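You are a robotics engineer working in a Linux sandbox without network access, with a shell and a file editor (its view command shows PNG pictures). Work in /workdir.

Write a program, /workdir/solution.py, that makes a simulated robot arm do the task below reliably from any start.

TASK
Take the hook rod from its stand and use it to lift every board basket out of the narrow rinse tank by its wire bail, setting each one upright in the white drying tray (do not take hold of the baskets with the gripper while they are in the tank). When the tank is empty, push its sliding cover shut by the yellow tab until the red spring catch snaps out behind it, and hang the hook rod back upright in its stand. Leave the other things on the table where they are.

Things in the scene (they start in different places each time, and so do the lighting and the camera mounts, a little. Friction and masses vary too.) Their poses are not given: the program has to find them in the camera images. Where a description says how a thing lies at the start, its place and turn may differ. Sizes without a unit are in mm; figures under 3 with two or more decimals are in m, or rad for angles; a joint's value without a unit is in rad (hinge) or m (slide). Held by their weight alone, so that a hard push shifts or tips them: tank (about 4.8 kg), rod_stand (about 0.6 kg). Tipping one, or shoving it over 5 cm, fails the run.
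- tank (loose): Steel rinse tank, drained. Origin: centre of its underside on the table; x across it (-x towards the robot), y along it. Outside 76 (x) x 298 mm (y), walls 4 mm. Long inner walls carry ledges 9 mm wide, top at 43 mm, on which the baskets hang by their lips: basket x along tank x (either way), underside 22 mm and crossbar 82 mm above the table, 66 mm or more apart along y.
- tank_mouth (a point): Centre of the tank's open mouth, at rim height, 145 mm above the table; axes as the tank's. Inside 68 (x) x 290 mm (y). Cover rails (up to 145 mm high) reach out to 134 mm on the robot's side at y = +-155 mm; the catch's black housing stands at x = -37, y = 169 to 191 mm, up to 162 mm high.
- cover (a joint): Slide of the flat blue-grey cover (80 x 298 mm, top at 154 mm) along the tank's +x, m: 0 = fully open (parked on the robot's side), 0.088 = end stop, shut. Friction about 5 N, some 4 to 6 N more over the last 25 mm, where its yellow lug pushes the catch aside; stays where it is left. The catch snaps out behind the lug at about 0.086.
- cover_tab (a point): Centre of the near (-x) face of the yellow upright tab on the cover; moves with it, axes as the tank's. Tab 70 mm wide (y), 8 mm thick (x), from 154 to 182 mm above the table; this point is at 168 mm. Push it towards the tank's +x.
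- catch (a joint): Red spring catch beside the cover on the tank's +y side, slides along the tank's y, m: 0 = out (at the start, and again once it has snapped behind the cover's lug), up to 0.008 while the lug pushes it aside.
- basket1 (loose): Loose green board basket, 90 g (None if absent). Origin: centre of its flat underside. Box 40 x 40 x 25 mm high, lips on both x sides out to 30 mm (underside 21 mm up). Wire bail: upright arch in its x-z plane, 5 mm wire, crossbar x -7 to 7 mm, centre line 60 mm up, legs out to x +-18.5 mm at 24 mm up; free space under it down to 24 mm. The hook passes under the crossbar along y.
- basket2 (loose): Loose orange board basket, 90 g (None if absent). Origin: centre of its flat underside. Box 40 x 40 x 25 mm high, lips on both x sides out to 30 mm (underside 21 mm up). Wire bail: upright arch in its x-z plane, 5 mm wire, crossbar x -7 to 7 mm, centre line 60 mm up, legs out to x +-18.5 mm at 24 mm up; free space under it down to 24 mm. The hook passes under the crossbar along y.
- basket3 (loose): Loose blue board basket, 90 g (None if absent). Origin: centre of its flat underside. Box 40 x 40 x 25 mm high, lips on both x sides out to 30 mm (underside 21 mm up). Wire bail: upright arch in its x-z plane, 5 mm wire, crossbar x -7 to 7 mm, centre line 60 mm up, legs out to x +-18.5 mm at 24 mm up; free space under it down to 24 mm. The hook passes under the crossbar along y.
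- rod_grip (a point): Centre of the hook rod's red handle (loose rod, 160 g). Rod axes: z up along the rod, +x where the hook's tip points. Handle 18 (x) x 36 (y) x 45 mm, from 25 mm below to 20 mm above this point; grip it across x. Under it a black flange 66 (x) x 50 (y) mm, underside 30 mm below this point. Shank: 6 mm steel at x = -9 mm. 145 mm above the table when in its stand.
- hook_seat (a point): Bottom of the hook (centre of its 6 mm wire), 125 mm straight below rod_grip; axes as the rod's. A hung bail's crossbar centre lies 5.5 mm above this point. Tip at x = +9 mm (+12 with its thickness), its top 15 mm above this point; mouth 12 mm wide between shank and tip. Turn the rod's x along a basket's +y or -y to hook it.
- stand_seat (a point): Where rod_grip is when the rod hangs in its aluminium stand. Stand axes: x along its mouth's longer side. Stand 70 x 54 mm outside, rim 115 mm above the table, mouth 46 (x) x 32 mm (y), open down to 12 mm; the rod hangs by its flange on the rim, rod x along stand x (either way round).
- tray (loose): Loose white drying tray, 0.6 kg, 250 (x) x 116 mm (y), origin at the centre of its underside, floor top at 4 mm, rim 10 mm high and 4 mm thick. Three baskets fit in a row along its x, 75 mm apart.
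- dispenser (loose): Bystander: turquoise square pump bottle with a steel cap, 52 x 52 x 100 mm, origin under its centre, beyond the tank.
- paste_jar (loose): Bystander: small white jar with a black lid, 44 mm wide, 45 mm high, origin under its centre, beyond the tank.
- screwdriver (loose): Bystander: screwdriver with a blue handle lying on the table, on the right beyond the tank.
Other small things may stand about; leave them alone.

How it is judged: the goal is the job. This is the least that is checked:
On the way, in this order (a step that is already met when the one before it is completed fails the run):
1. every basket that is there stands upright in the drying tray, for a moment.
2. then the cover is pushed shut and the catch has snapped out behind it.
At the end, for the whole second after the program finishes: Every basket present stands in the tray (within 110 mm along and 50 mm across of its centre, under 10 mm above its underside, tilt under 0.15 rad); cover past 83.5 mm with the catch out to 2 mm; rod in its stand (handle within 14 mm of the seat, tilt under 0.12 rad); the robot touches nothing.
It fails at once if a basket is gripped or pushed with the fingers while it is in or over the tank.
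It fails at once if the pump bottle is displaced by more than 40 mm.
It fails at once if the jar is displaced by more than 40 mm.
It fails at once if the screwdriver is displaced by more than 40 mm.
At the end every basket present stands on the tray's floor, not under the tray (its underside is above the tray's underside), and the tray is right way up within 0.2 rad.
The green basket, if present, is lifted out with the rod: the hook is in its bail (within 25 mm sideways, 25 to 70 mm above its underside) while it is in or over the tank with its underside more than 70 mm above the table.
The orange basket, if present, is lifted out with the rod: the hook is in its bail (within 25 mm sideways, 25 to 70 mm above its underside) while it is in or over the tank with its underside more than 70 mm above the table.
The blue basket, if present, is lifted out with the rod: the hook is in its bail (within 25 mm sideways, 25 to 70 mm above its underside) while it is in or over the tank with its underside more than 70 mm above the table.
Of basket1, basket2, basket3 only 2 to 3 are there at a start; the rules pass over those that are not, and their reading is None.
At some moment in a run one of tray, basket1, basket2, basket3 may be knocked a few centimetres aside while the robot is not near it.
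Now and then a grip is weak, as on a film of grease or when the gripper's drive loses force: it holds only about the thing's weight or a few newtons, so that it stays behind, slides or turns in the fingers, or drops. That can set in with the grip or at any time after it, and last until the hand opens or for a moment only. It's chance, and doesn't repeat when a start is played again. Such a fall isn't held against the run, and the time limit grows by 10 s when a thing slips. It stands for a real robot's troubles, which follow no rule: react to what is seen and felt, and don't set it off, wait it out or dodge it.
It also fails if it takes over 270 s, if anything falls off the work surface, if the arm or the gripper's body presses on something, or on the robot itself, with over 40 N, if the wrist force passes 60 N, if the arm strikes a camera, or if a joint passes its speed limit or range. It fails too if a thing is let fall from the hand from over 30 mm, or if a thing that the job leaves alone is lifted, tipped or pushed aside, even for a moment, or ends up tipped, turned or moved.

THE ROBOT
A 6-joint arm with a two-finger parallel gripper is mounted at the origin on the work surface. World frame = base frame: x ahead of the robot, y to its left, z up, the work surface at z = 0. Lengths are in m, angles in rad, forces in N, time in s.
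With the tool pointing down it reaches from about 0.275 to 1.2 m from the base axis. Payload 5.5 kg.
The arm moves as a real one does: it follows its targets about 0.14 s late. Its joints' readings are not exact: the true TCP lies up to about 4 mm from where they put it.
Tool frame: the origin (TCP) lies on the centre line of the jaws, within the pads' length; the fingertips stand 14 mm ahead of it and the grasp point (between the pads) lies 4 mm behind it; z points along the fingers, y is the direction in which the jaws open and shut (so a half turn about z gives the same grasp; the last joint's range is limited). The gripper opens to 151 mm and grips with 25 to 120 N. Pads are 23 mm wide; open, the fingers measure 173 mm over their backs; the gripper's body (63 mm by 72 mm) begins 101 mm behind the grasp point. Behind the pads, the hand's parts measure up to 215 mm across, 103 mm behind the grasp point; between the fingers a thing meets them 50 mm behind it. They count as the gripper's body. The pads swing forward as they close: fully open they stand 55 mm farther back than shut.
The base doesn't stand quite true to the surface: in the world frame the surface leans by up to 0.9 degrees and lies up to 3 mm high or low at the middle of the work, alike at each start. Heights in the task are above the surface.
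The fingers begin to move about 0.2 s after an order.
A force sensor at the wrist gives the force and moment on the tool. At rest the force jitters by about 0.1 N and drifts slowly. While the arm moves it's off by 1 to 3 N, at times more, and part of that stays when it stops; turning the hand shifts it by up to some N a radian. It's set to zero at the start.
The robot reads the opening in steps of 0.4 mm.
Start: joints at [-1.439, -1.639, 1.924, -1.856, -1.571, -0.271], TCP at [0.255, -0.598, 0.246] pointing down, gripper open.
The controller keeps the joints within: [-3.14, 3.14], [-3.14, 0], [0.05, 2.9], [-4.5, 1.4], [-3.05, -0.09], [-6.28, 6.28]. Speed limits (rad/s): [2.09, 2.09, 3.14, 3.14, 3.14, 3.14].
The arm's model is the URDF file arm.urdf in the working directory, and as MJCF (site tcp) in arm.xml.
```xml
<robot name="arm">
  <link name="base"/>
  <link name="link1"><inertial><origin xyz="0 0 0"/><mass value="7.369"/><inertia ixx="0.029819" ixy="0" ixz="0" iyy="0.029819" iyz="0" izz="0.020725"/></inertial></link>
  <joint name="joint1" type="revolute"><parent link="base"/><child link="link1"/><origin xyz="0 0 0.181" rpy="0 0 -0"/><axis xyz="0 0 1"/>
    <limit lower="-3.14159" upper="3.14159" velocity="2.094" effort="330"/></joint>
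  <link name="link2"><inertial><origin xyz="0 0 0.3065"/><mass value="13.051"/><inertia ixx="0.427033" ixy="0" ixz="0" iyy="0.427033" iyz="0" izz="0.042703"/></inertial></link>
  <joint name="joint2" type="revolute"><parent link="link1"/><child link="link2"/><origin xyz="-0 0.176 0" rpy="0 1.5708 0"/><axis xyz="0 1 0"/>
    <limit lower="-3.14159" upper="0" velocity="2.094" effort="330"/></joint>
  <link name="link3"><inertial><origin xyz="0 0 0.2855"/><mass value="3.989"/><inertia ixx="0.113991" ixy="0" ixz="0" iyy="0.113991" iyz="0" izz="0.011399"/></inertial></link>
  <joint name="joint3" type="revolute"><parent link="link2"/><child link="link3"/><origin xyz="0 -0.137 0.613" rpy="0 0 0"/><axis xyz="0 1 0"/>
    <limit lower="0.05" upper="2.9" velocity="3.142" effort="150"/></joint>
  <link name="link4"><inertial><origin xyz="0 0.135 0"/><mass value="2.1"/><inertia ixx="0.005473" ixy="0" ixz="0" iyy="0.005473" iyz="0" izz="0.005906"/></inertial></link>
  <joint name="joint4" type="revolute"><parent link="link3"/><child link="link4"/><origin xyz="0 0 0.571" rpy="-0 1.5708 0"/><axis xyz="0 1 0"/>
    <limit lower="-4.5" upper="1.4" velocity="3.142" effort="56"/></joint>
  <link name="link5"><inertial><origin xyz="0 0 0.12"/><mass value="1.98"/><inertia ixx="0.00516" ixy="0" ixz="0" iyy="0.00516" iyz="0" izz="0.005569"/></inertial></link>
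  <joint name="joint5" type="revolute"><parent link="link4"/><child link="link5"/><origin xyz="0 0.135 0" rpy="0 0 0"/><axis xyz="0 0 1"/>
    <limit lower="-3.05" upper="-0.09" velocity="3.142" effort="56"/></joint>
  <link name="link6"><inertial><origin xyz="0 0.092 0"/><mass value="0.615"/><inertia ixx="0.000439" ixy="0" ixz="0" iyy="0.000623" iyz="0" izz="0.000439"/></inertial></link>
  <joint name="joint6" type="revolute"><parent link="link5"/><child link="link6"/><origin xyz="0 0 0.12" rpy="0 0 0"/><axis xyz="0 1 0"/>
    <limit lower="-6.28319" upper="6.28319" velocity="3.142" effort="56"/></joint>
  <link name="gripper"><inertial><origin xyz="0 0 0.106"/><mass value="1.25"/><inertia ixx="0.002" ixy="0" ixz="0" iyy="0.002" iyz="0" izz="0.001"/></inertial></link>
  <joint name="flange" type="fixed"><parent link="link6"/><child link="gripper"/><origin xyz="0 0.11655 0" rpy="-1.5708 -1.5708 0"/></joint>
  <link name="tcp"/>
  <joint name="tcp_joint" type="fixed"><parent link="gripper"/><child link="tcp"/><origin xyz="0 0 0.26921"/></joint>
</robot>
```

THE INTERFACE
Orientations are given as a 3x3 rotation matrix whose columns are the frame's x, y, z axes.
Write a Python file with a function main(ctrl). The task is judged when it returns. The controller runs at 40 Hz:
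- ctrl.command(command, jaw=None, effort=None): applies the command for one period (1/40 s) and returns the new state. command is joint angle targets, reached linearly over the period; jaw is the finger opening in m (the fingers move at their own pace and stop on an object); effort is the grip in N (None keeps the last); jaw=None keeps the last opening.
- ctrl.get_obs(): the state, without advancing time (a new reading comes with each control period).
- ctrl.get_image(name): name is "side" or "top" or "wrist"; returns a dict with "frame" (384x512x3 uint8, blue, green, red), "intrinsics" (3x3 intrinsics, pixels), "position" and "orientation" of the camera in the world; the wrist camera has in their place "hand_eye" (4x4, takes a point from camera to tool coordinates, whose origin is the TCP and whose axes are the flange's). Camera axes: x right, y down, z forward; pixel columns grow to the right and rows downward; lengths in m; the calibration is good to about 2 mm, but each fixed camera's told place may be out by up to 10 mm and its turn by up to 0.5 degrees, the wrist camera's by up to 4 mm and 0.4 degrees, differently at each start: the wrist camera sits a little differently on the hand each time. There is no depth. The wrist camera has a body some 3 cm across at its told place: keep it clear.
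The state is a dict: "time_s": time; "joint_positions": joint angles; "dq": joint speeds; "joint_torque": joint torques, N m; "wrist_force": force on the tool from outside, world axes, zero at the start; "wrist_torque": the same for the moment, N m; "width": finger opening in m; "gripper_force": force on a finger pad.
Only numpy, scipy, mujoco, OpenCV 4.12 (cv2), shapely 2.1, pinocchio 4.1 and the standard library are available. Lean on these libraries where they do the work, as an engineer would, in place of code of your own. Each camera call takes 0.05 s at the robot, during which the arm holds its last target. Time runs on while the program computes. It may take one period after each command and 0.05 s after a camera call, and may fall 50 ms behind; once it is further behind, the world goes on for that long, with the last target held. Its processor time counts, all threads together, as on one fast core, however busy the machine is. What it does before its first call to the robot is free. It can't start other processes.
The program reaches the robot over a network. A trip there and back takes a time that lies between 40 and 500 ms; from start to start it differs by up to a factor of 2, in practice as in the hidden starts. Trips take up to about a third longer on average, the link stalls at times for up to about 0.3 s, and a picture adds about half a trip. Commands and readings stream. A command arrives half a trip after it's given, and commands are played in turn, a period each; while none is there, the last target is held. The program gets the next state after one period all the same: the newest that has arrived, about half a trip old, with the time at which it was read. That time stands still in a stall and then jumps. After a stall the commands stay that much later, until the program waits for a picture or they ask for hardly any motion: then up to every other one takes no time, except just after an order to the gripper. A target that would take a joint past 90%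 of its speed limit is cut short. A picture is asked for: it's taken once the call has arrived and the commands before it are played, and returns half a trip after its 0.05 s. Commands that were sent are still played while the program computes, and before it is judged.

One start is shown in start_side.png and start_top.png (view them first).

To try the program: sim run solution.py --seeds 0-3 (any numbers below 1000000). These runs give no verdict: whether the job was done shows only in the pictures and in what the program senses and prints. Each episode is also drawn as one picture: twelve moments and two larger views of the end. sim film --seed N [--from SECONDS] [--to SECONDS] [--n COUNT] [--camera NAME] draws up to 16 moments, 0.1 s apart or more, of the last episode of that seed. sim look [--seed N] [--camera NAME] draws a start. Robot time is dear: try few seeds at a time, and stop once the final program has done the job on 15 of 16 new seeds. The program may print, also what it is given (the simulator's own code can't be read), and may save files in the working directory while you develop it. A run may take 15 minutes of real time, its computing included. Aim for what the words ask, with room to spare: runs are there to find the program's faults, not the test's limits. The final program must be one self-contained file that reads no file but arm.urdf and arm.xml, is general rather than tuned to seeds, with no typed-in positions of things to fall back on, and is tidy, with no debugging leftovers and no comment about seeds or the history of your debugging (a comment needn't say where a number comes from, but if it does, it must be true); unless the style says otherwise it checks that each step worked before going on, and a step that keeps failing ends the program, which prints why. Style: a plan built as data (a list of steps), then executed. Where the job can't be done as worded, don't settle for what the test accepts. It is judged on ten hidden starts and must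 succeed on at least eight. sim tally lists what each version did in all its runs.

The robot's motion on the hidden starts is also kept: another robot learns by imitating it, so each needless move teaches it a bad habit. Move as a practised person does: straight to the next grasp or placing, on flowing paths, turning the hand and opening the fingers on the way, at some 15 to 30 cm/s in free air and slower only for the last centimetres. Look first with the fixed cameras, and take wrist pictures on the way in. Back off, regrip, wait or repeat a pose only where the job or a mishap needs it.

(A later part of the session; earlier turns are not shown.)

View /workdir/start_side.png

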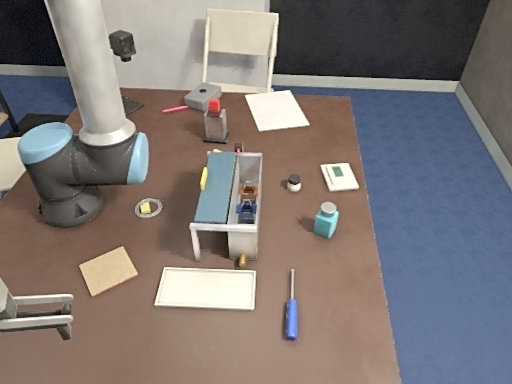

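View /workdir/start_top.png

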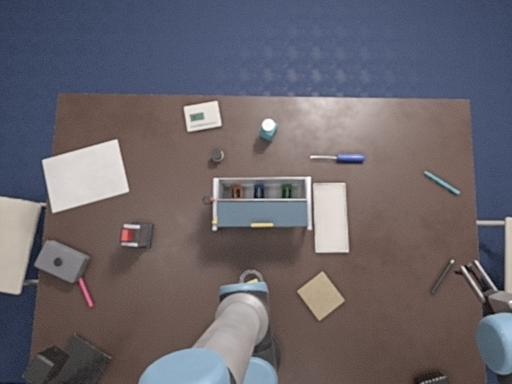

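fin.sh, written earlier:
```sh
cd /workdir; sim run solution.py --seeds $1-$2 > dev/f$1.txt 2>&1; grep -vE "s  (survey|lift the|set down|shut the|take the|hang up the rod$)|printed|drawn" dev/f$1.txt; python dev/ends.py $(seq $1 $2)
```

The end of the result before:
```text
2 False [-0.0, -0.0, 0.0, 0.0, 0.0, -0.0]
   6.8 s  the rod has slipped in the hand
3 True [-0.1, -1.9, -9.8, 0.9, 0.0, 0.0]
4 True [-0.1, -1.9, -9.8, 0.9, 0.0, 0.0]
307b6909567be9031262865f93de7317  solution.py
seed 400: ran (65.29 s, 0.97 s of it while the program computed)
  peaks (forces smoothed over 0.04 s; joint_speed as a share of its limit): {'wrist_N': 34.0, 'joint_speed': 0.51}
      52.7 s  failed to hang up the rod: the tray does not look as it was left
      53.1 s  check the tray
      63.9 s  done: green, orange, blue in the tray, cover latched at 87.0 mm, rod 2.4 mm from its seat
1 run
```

```bash
cd /workdir && bash dev/fin.sh 500 503; cp m.png m1.png; bash dev/fin.sh 504 507
```

View /workdir/m1.png

View /workdir/m.png

```text
seed 500: ran (41.73 s, 0.42 s of it while the program computed)
  peaks (forces smoothed over 0.04 s; joint_speed as a share of its limit): {'wrist_N': 34.95, 'joint_speed': 0.49}
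      40.4 s  done: green, orange in the tray, cover latched at 87.0 mm, rod 4.4 mm from its seat
seed 501: ran (53.1 s, 0.54 s of it while the program computed)
  peaks (forces smoothed over 0.04 s; joint_speed as a share of its limit): {'wrist_N': 30.13, 'joint_speed': 0.39}
       6.3 s  failed to take the rod: the grip has given way
      11.1 s  failed to take the rod: the grip has given way
      51.7 s  done: green, orange in the tray, cover latched at 86.5 mm, rod 2.2 mm from its seat
seed 502: ran (55.88 s, 0.72 s of it while the program computed)
  peaks (forces smoothed over 0.04 s; joint_speed as a share of its limit): {'wrist_N': 31.56, 'joint_speed': 0.38}
      54.5 s  done: green, orange, blue in the tray, cover latched at 86.5 mm, rod 1.6 mm from its seat
seed 503: ran (52.99 s, 0.82 s of it while the program computed)
  peaks (forces smoothed over 0.04 s; joint_speed as a share of its limit): {'wrist_N': 40.42, 'joint_speed': 0.48}
      51.6 s  done: green, orange, blue in the tray, cover latched at 87.5 mm, rod 6.3 mm from its seat
4 run
seed 504: ran (53.08 s, 0.71 s of it while the program computed)
  peaks (forces smoothed over 0.04 s; joint_speed as a share of its limit): {'wrist_N': 35.91, 'joint_speed': 0.52}
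      51.7 s  done: green, orange, blue in the tray, cover latched at 87.5 mm, rod 3.3 mm from its seat
seed 505: ran (54.34 s, 0.72 s of it while the program computed)
  peaks (forces smoothed over 0.04 s; joint_speed as a share of its limit): {'wrist_N': 38.53, 'joint_speed': 0.3}
      53.0 s  done: green, orange, blue in the tray, cover latched at 86.5 mm, rod 3.3 mm from its seat
seed 506: ran (56.94 s, 0.87 s of it while the program computed)
  peaks (forces smoothed over 0.04 s; joint_speed as a share of its limit): {'wrist_N': 37.1, 'joint_speed': 0.34}
      55.6 s  done: green, orange, blue in the tray, cover latched at 86.5 mm, rod 1.2 mm from its seat
seed 507: ran (41.78 s, 0.47 s of it while the program computed)
  peaks (forces smoothed over 0.04 s; joint_speed as a share of its limit): {'wrist_N': 30.35, 'joint_speed': 0.46}
      40.4 s  done: orange, blue in the tray, cover latched at 86.5 mm, rod 2.6 mm from its seat
4 run
```

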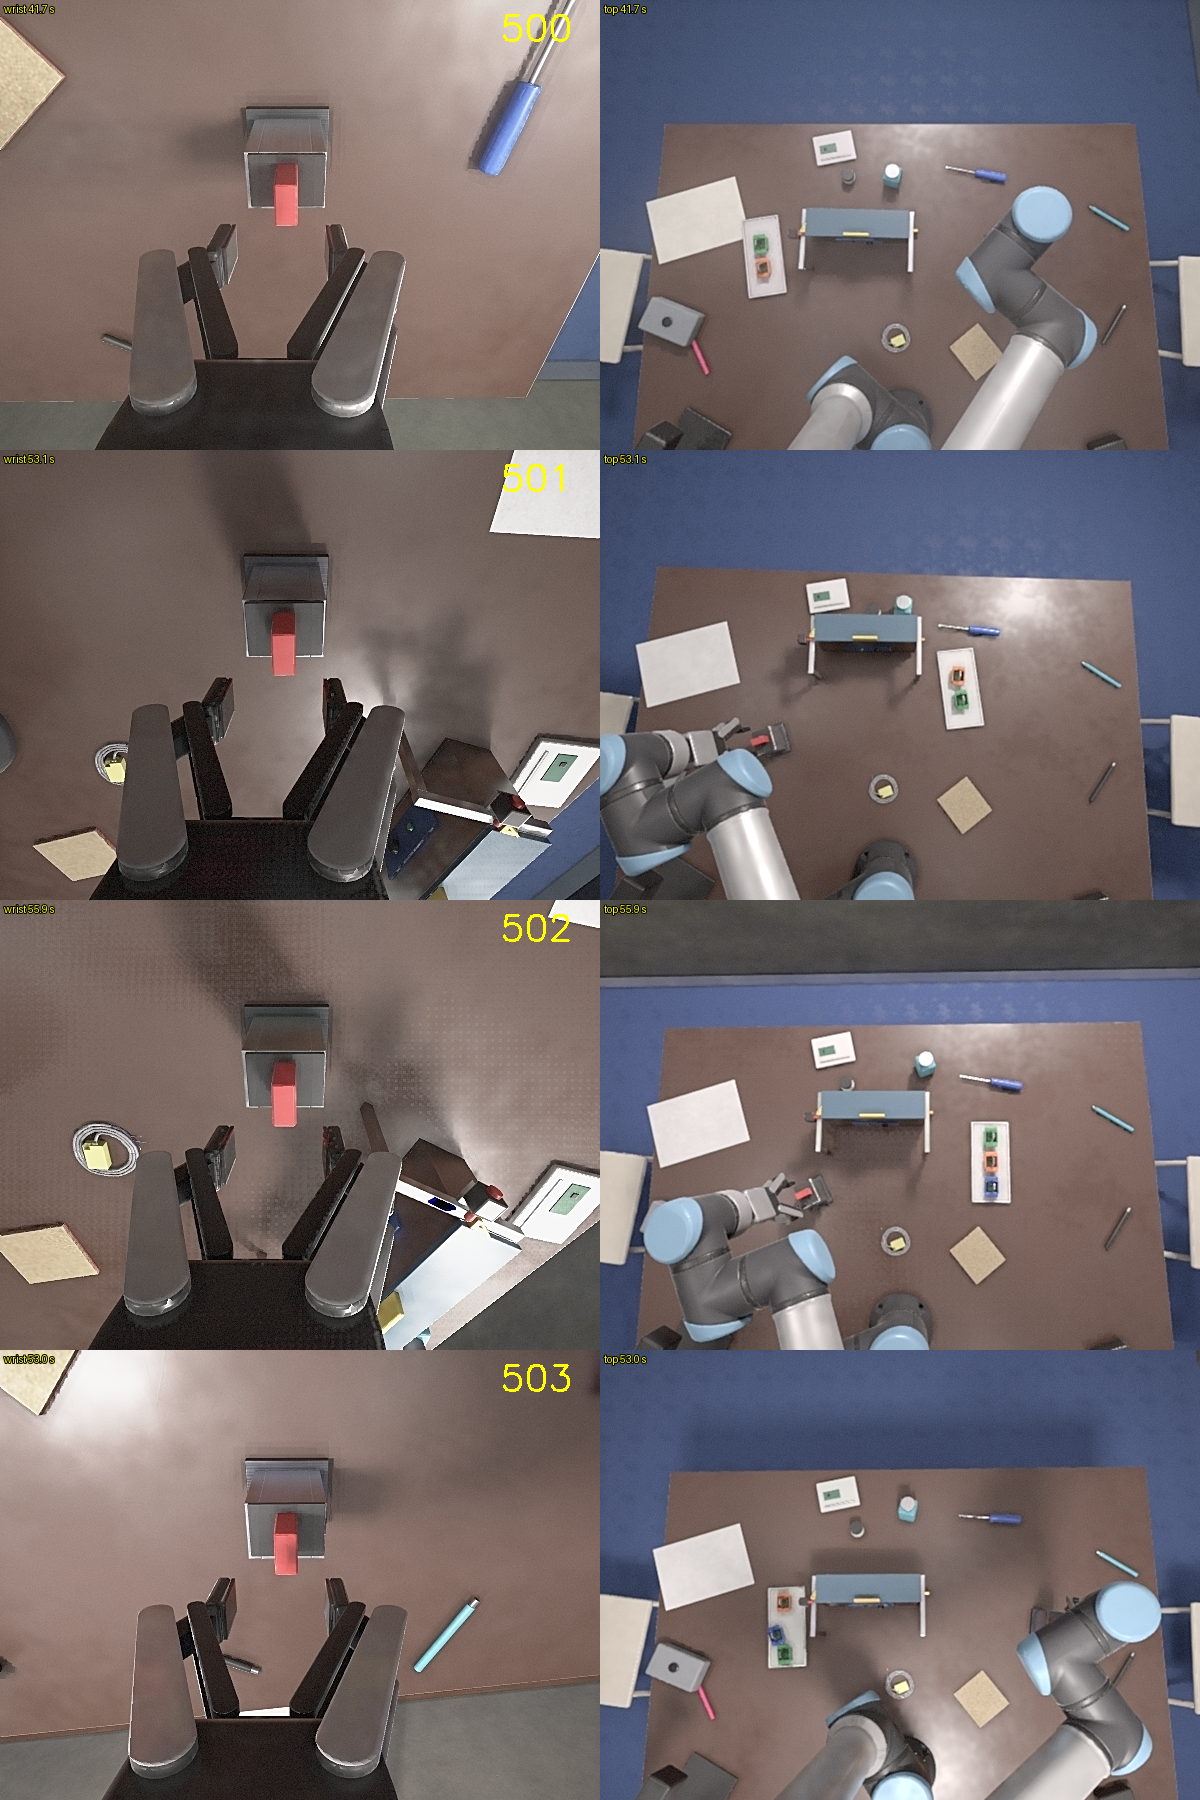

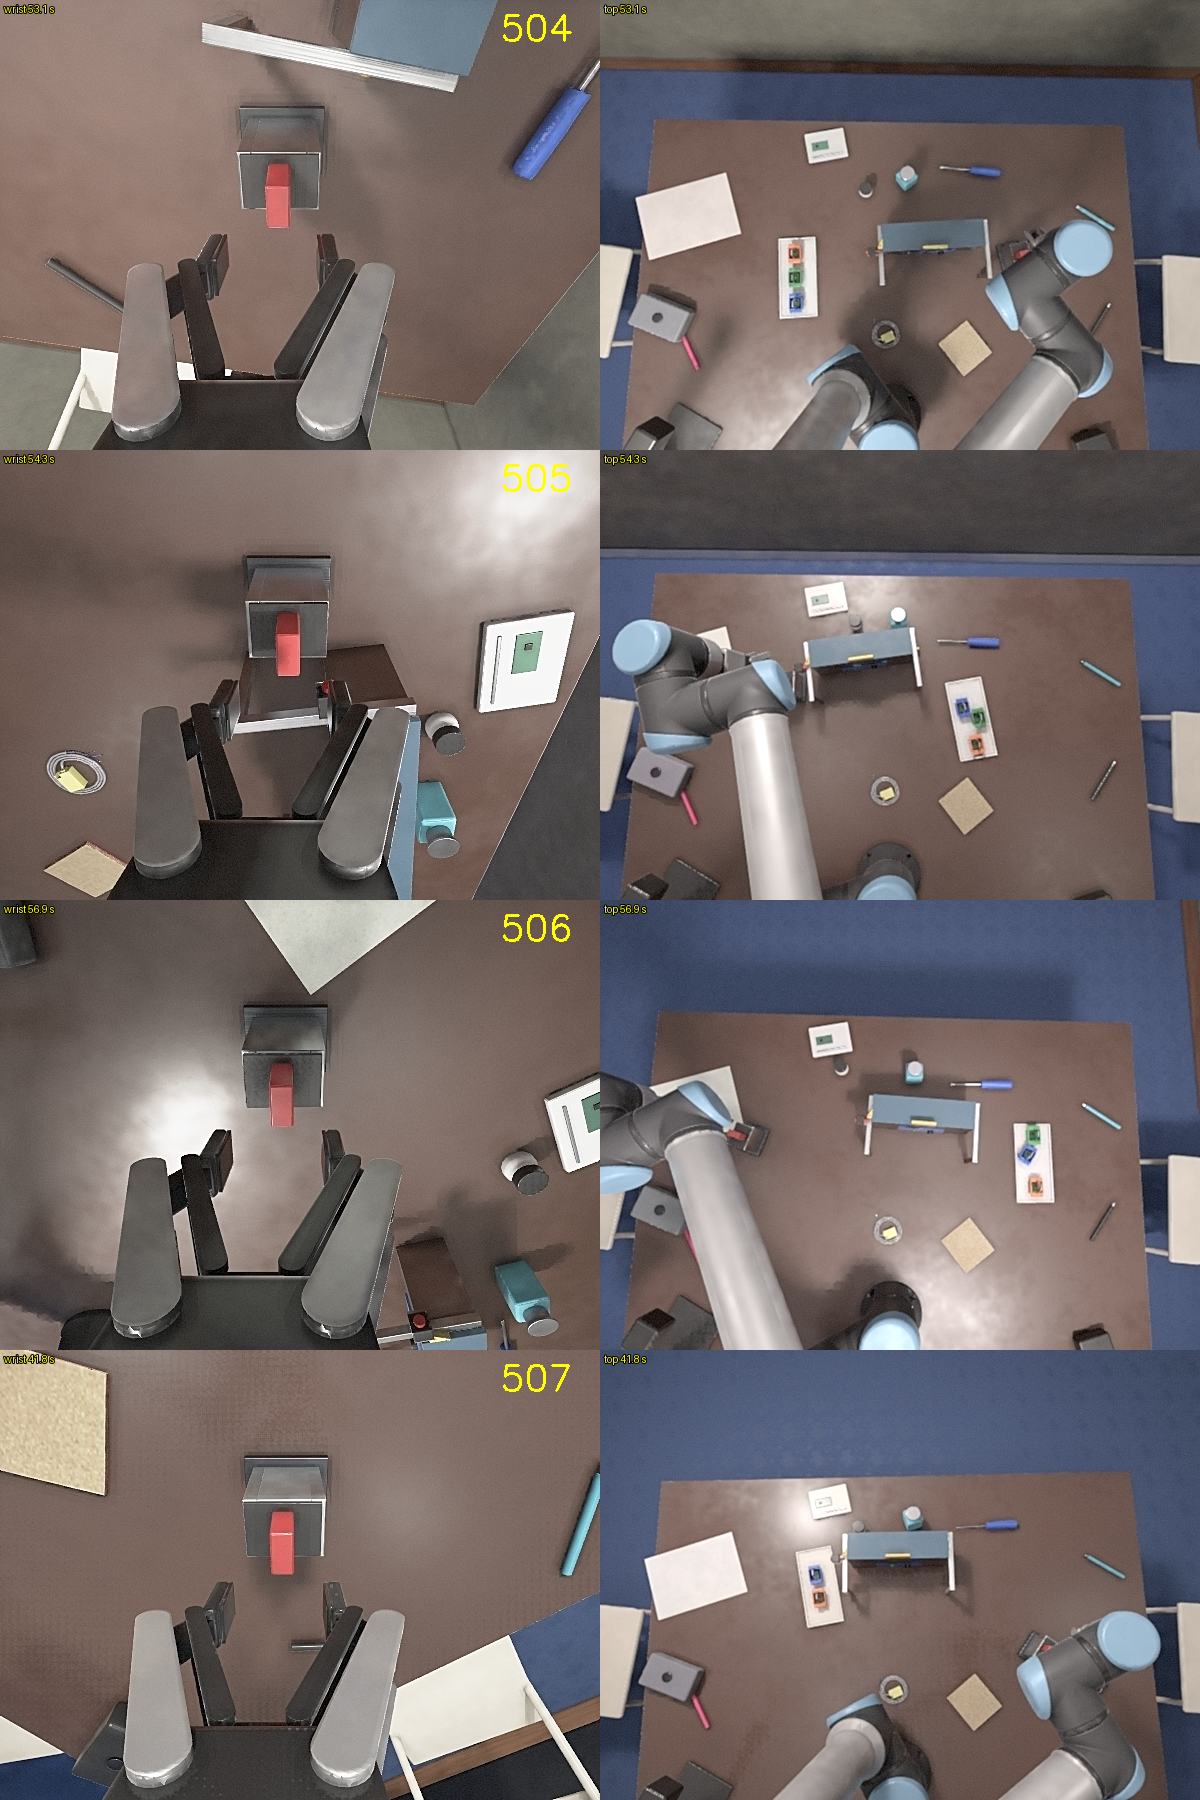

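```bash
cd /workdir && sim film --seed 501 --from 5.2 --to 16.5 --n 16 --camera wrist; bash dev/fin.sh 508 511
```

View /workdir/pics/part_11_501.png

View /workdir/m.png

```text
picture: /workdir/pics/part_11_501.png
seed 508: ran (54.64 s, 0.77 s of it while the program computed)
  peaks (forces smoothed over 0.04 s; joint_speed as a share of its limit): {'wrist_N': 31.55, 'joint_speed': 0.31}
      53.3 s  done: green, orange, blue in the tray, cover latched at 86.5 mm, rod 0.3 mm from its seat
seed 509: ran (55.23 s, 0.82 s of it while the program computed)
  peaks (forces smoothed over 0.04 s; joint_speed as a share of its limit): {'wrist_N': 33.74, 'joint_speed': 0.48}
      53.9 s  done: green, orange, blue in the tray, cover latched at 87.0 mm, rod 1.7 mm from its seat
seed 510: ran (55.79 s, 0.73 s of it while the program computed)
  peaks (forces smoothed over 0.04 s; joint_speed as a share of its limit): {'wrist_N': 30.37, 'joint_speed': 0.42}
      54.4 s  done: orange, blue, green in the tray, cover latched at 86.5 mm, rod 3.9 mm from its seat
seed 511: ran (55.06 s, 0.81 s of it while the program computed)
  peaks (forces smoothed over 0.04 s; joint_speed as a share of its limit): {'wrist_N': 38.7, 'joint_speed': 0.34}
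      53.7 s  done: green, orange, blue in the tray, cover latched at 87.0 mm, rod 0.7 mm from its seat
4 run
```

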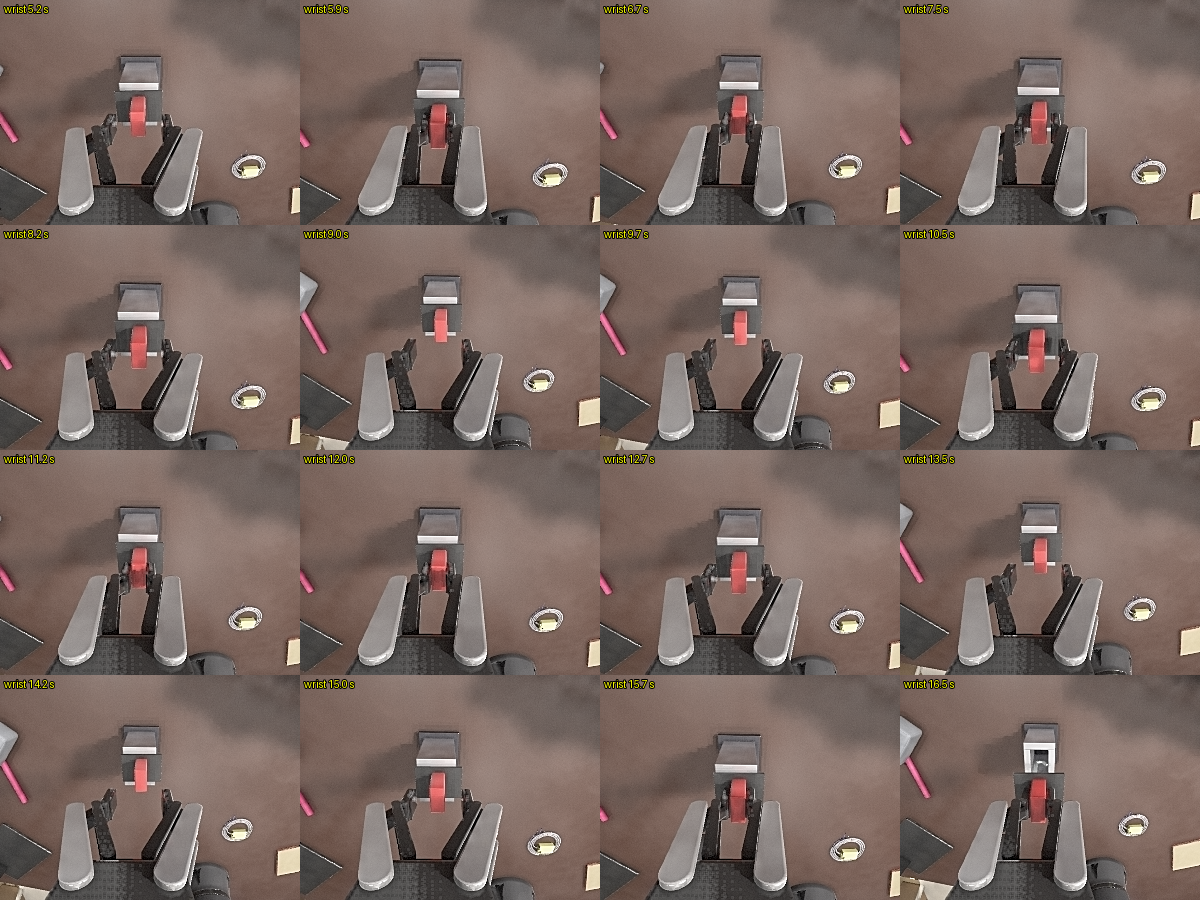

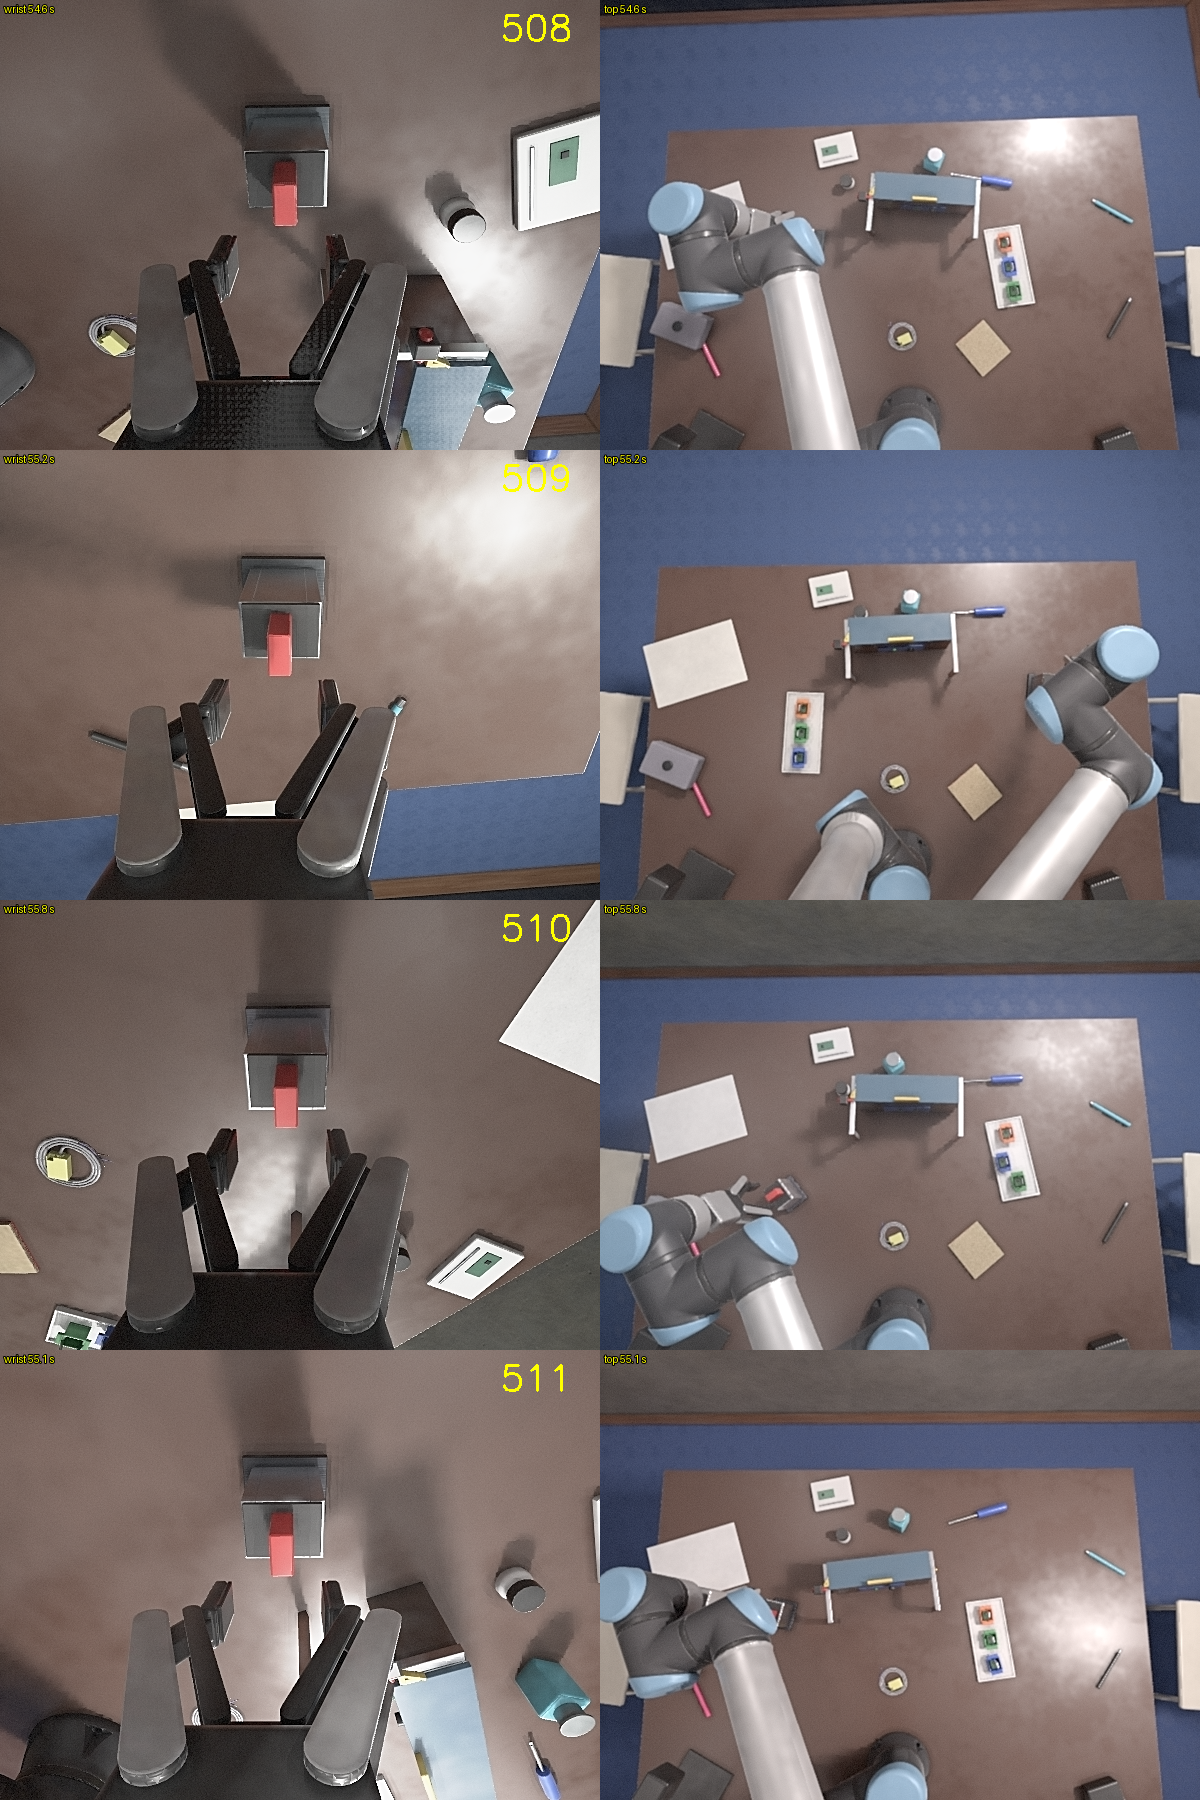

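```bash
cd /workdir && bash dev/fin.sh 512 515; md5sum solution.py; sim tally | tail -12; grep -n "open(\|print(\|seed" solution.py
```

View /workdir/m.png

```text
seed 512: ran (55.98 s, 0.72 s of it while the program computed)
  peaks (forces smoothed over 0.04 s; joint_speed as a share of its limit): {'wrist_N': 36.99, 'joint_speed': 0.48}
      54.6 s  done: green, orange, blue in the tray, cover latched at 87.0 mm, rod 6.6 mm from its seat
seed 513: ran (54.53 s, 0.75 s of it while the program computed)
  peaks (forces smoothed over 0.04 s; joint_speed as a share of its limit): {'wrist_N': 31.36, 'joint_speed': 0.32}
      53.1 s  done: green, orange, blue in the tray, cover latched at 86.5 mm, rod 3.9 mm from its seat
seed 514: ran (43.41 s, 0.41 s of it while the program computed)
  peaks (forces smoothed over 0.04 s; joint_speed as a share of its limit): {'wrist_N': 38.38, 'joint_speed': 0.39}
      42.1 s  done: orange, blue in the tray, cover latched at 87.0 mm, rod 1.8 mm from its seat
seed 515: ran (70.16 s, 0.91 s of it while the program computed)
  peaks (forces smoothed over 0.04 s; joint_speed as a share of its limit): {'wrist_N': 36.28, 'joint_speed': 0.54}
      13.4 s  the rod has slipped in the hand
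      17.5 s  failed to set down the blue basket: the grip does not hold
      17.9 s  hang up the rod for a new grip
      68.8 s  done: green, orange, blue in the tray, cover latched at 87.0 mm, rod 2.1 mm from its seat
4 run
307b6909567be9031262865f93de7317  solution.py
version 11, dev/try.py: 1 runs, on seeds 16; peak wrist force 7 N, highest fall 2 mm, largest shift of a thing to be left alone 0 mm
version 12, dev/try.py: 1 runs, on seeds 17; peak wrist force 8 N, highest fall 134 mm, largest shift of a thing to be left alone 0 mm
version 13, dev/try.py: 1 runs, on seeds 18; peak wrist force 39 N, highest fall 2 mm, largest shift of a thing to be left alone 0 mm
version 14, solution.py: 4 runs, on seeds 100-103; peak wrist force 46 N, highest fall 2 mm, largest shift of a thing to be left alone 0 mm
version 15, dev/try.py: 1 runs, on seeds 101; peak wrist force 35 N, highest fall 2 mm, largest shift of a thing to be left alone 0 mm
version 16, solution.py: 8 runs, on seeds 200-207; peak wrist force 42 N, highest fall 2 mm, largest shift of a thing to be left alone 0 mm
version 17, dev/try.py: 2 runs, on seeds 205-206; peak wrist force 35 N, highest fall 2 mm, largest shift of a thing to be left alone 0 mm
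version 18, dev/try.py: 1 runs, on seeds 206; peak wrist force 35 N, highest fall 2 mm, largest shift of a thing to be left alone 0 mm
version 19, solution.py: 4 runs, on seeds 300-303; peak wrist force 38 N, highest fall 2 mm, largest shift of a thing to be left alone 0 mm
version 20, dev/try.py: 2 runs, on seeds 301,303; peak wrist force 39 N, highest fall 2 mm, largest shift of a thing to be left alone 0 mm
version 21, solution.py: 4 runs, on seeds 400-403; peak wrist force 39 N, highest fall 2 mm, largest shift of a thing to be left alone 0 mm
version 22, solution.py as it stands: 17 runs, on seeds 400,500-515; peak wrist force 40 N, highest fall 2 mm, largest shift of a thing to be left alone 0 mm
107:def footprint(T, x_range, y_range):
594:        print(f"{self.arm.state['time_s']:6.1f} s  {text}")
601:        corners = footprint(inv(self.tray) @ basket, (-0.02, 0.02), (-0.02, 0.02))
811:        hook = footprint(seat, (-STANDOFF - 0.015, 0), (-0.008, 0.008))
812:        if any(hook.intersects(footprint(other, (-0.021, 0.021), (-0.003, 0.003))) for other in others):
815:            return footprint(self.tank, (-0.034, 0.034), (-0.147, 0.147)).contains(hook)
816:        flange = footprint(seat, (-STANDOFF - 0.04, 0.04), (-0.032, 0.032))
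817:        return not flange.intersects(footprint(self.tank, (-0.134, 0.04), (-0.161, 0.195)))
835:        taken = [footprint(T, (-0.03, 0.03), (-0.02, 0.02)) for T in others]
840:            outline = footprint(frame, (-0.03, 0.03), (-0.02, 0.02))
```

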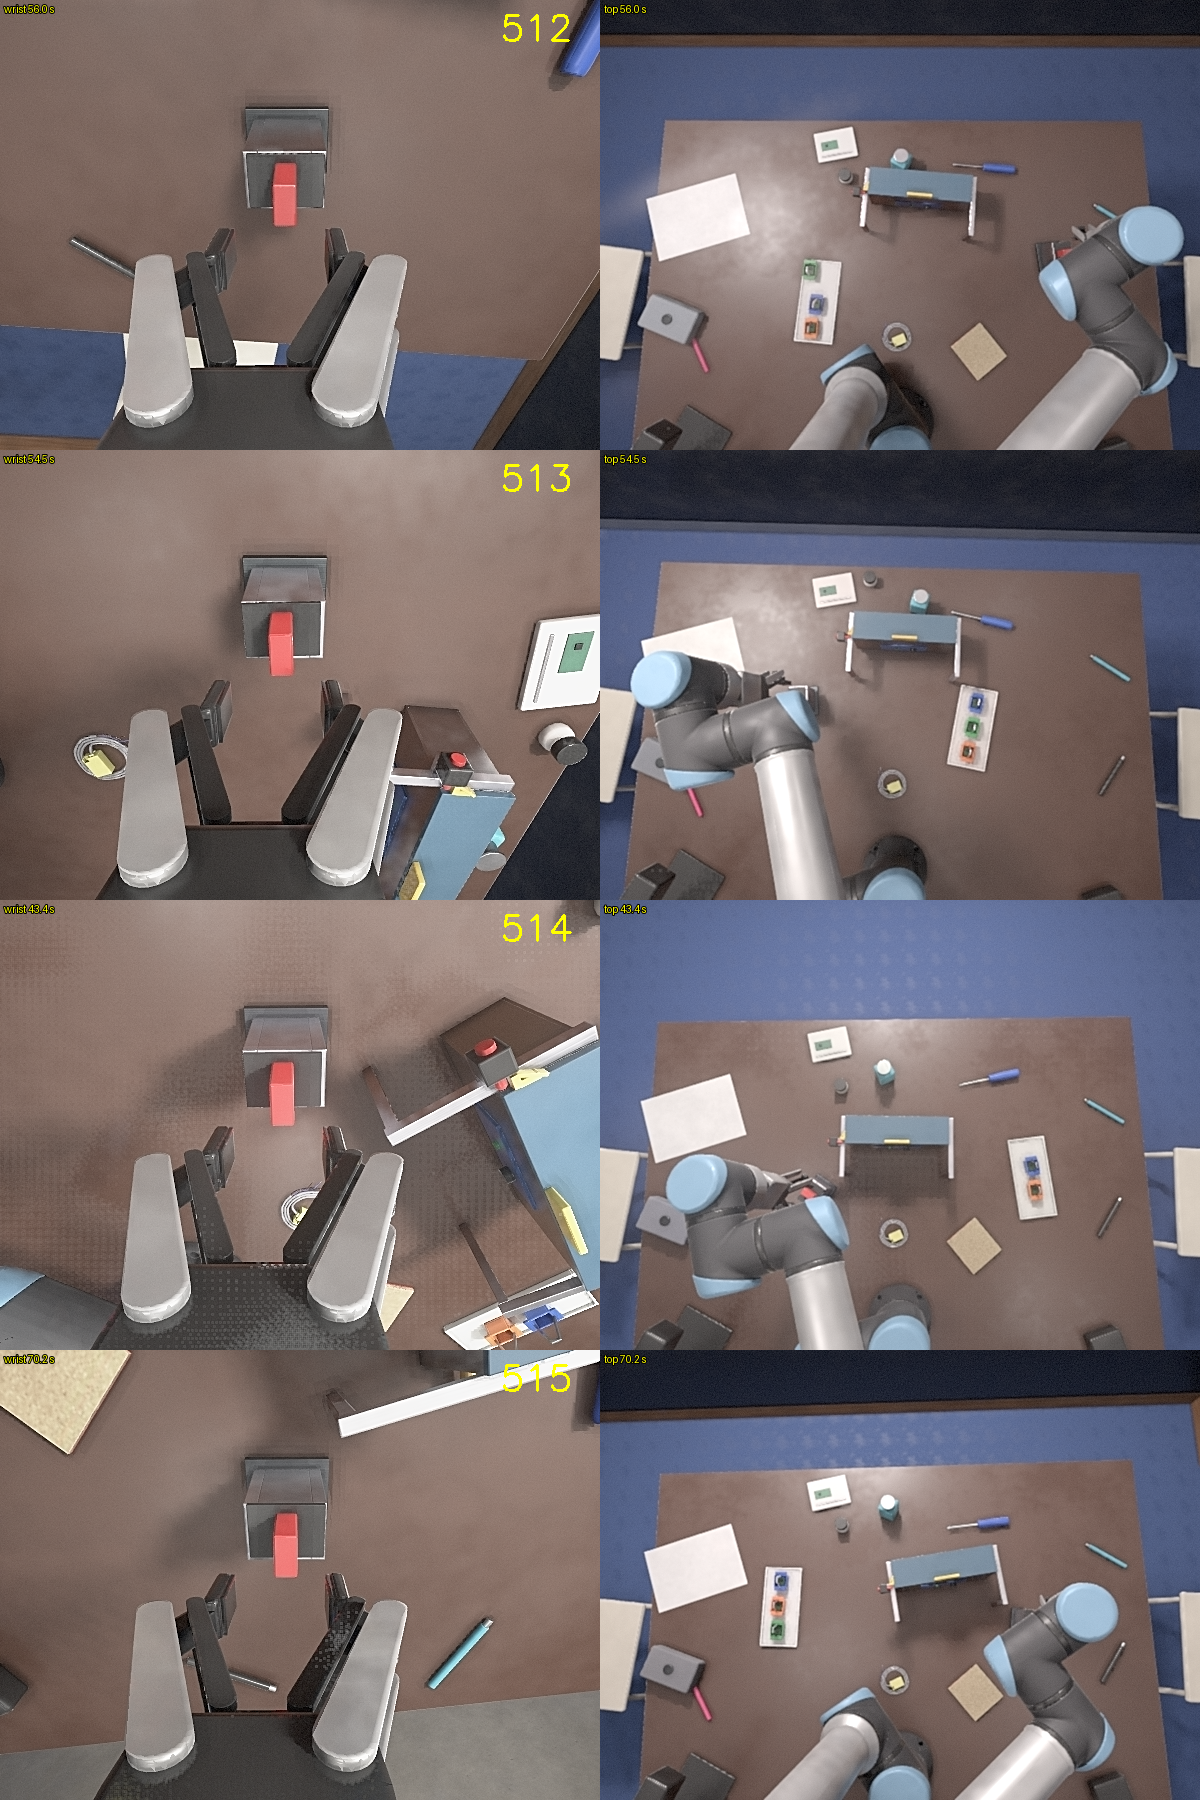

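```bash
cd /workdir && python - <<'E'
import subprocess,re,cv2,numpy as np,glob
def film(s,a,b):
    o=subprocess.run(f'sim film --seed {s} --from {a} --to {b} --n 2 --camera wrist',shell=True,capture_output=True,text=True).stdout
    return cv2.imread(o.split()[-1])
log=''.join(open(f).read() for f in glob.glob('dev/f5*.txt'));ims=[]
for s in(500,501,507,514):
    t=float(re.search(r'([\d.]+) s  shut the cover',log[log.index(f'seed {s}: ran'):]).group(1))
    ims.append(film(s,t+2.0,t+2.3)[:,600:])
cv2.imwrite('m.png',np.vstack([np.hstack(ims[:2]),np.hstack(ims[2:]),film(515,8,13.4)]))
E
```

View /workdir/m.png

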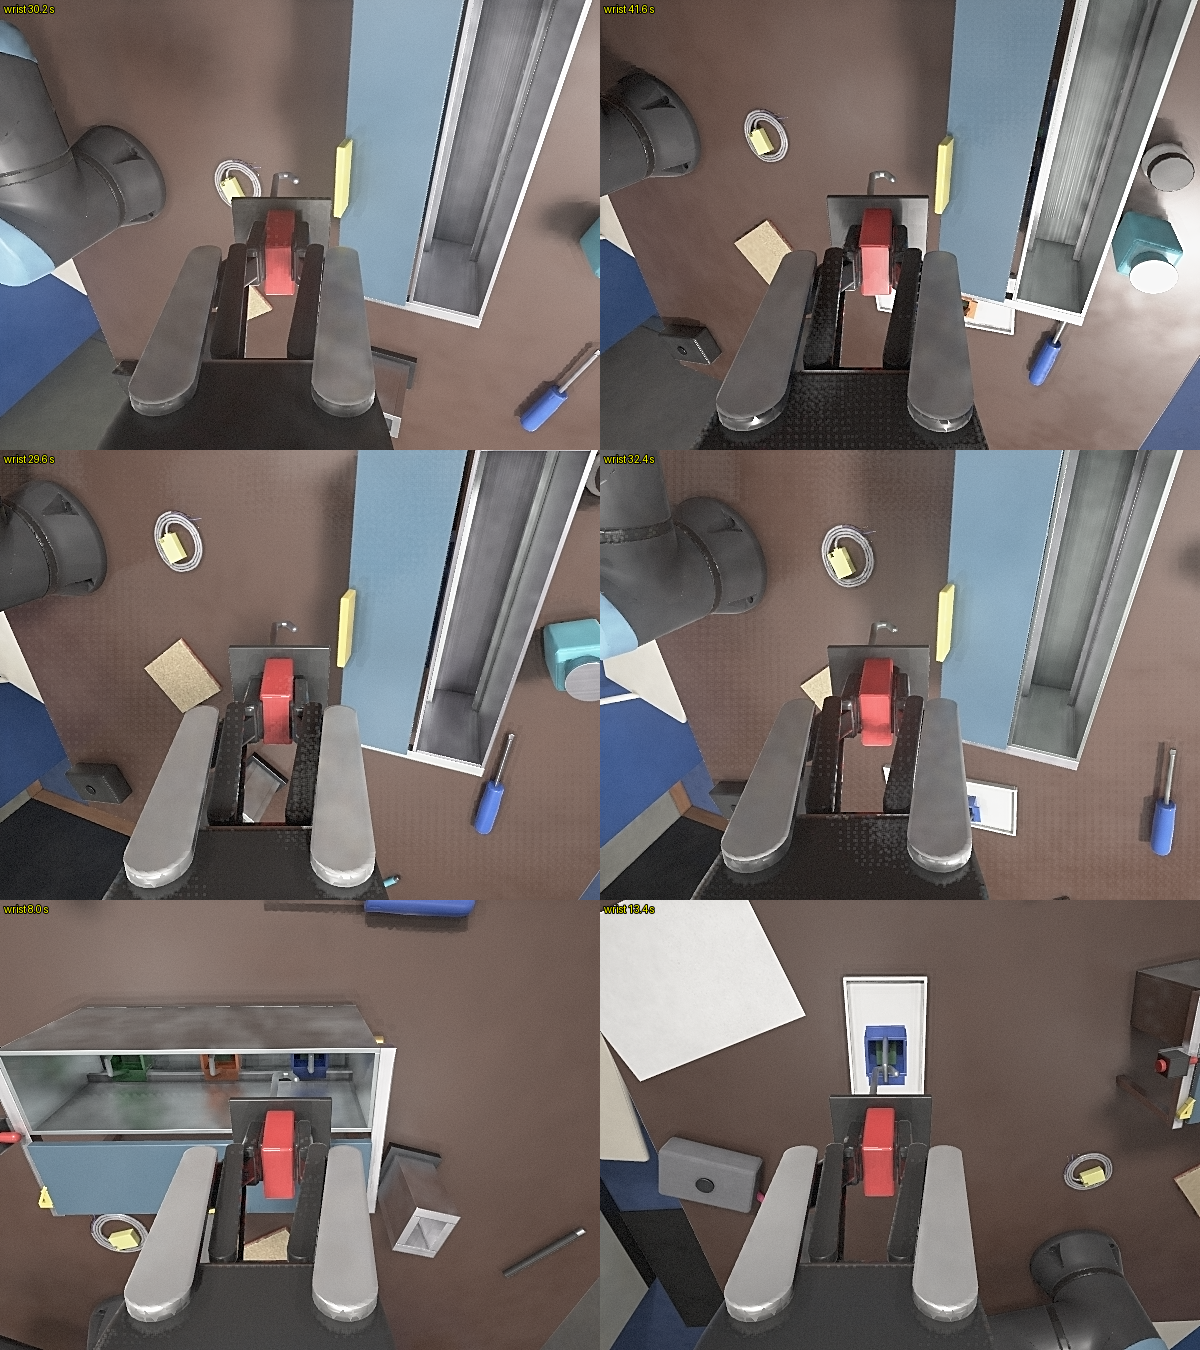

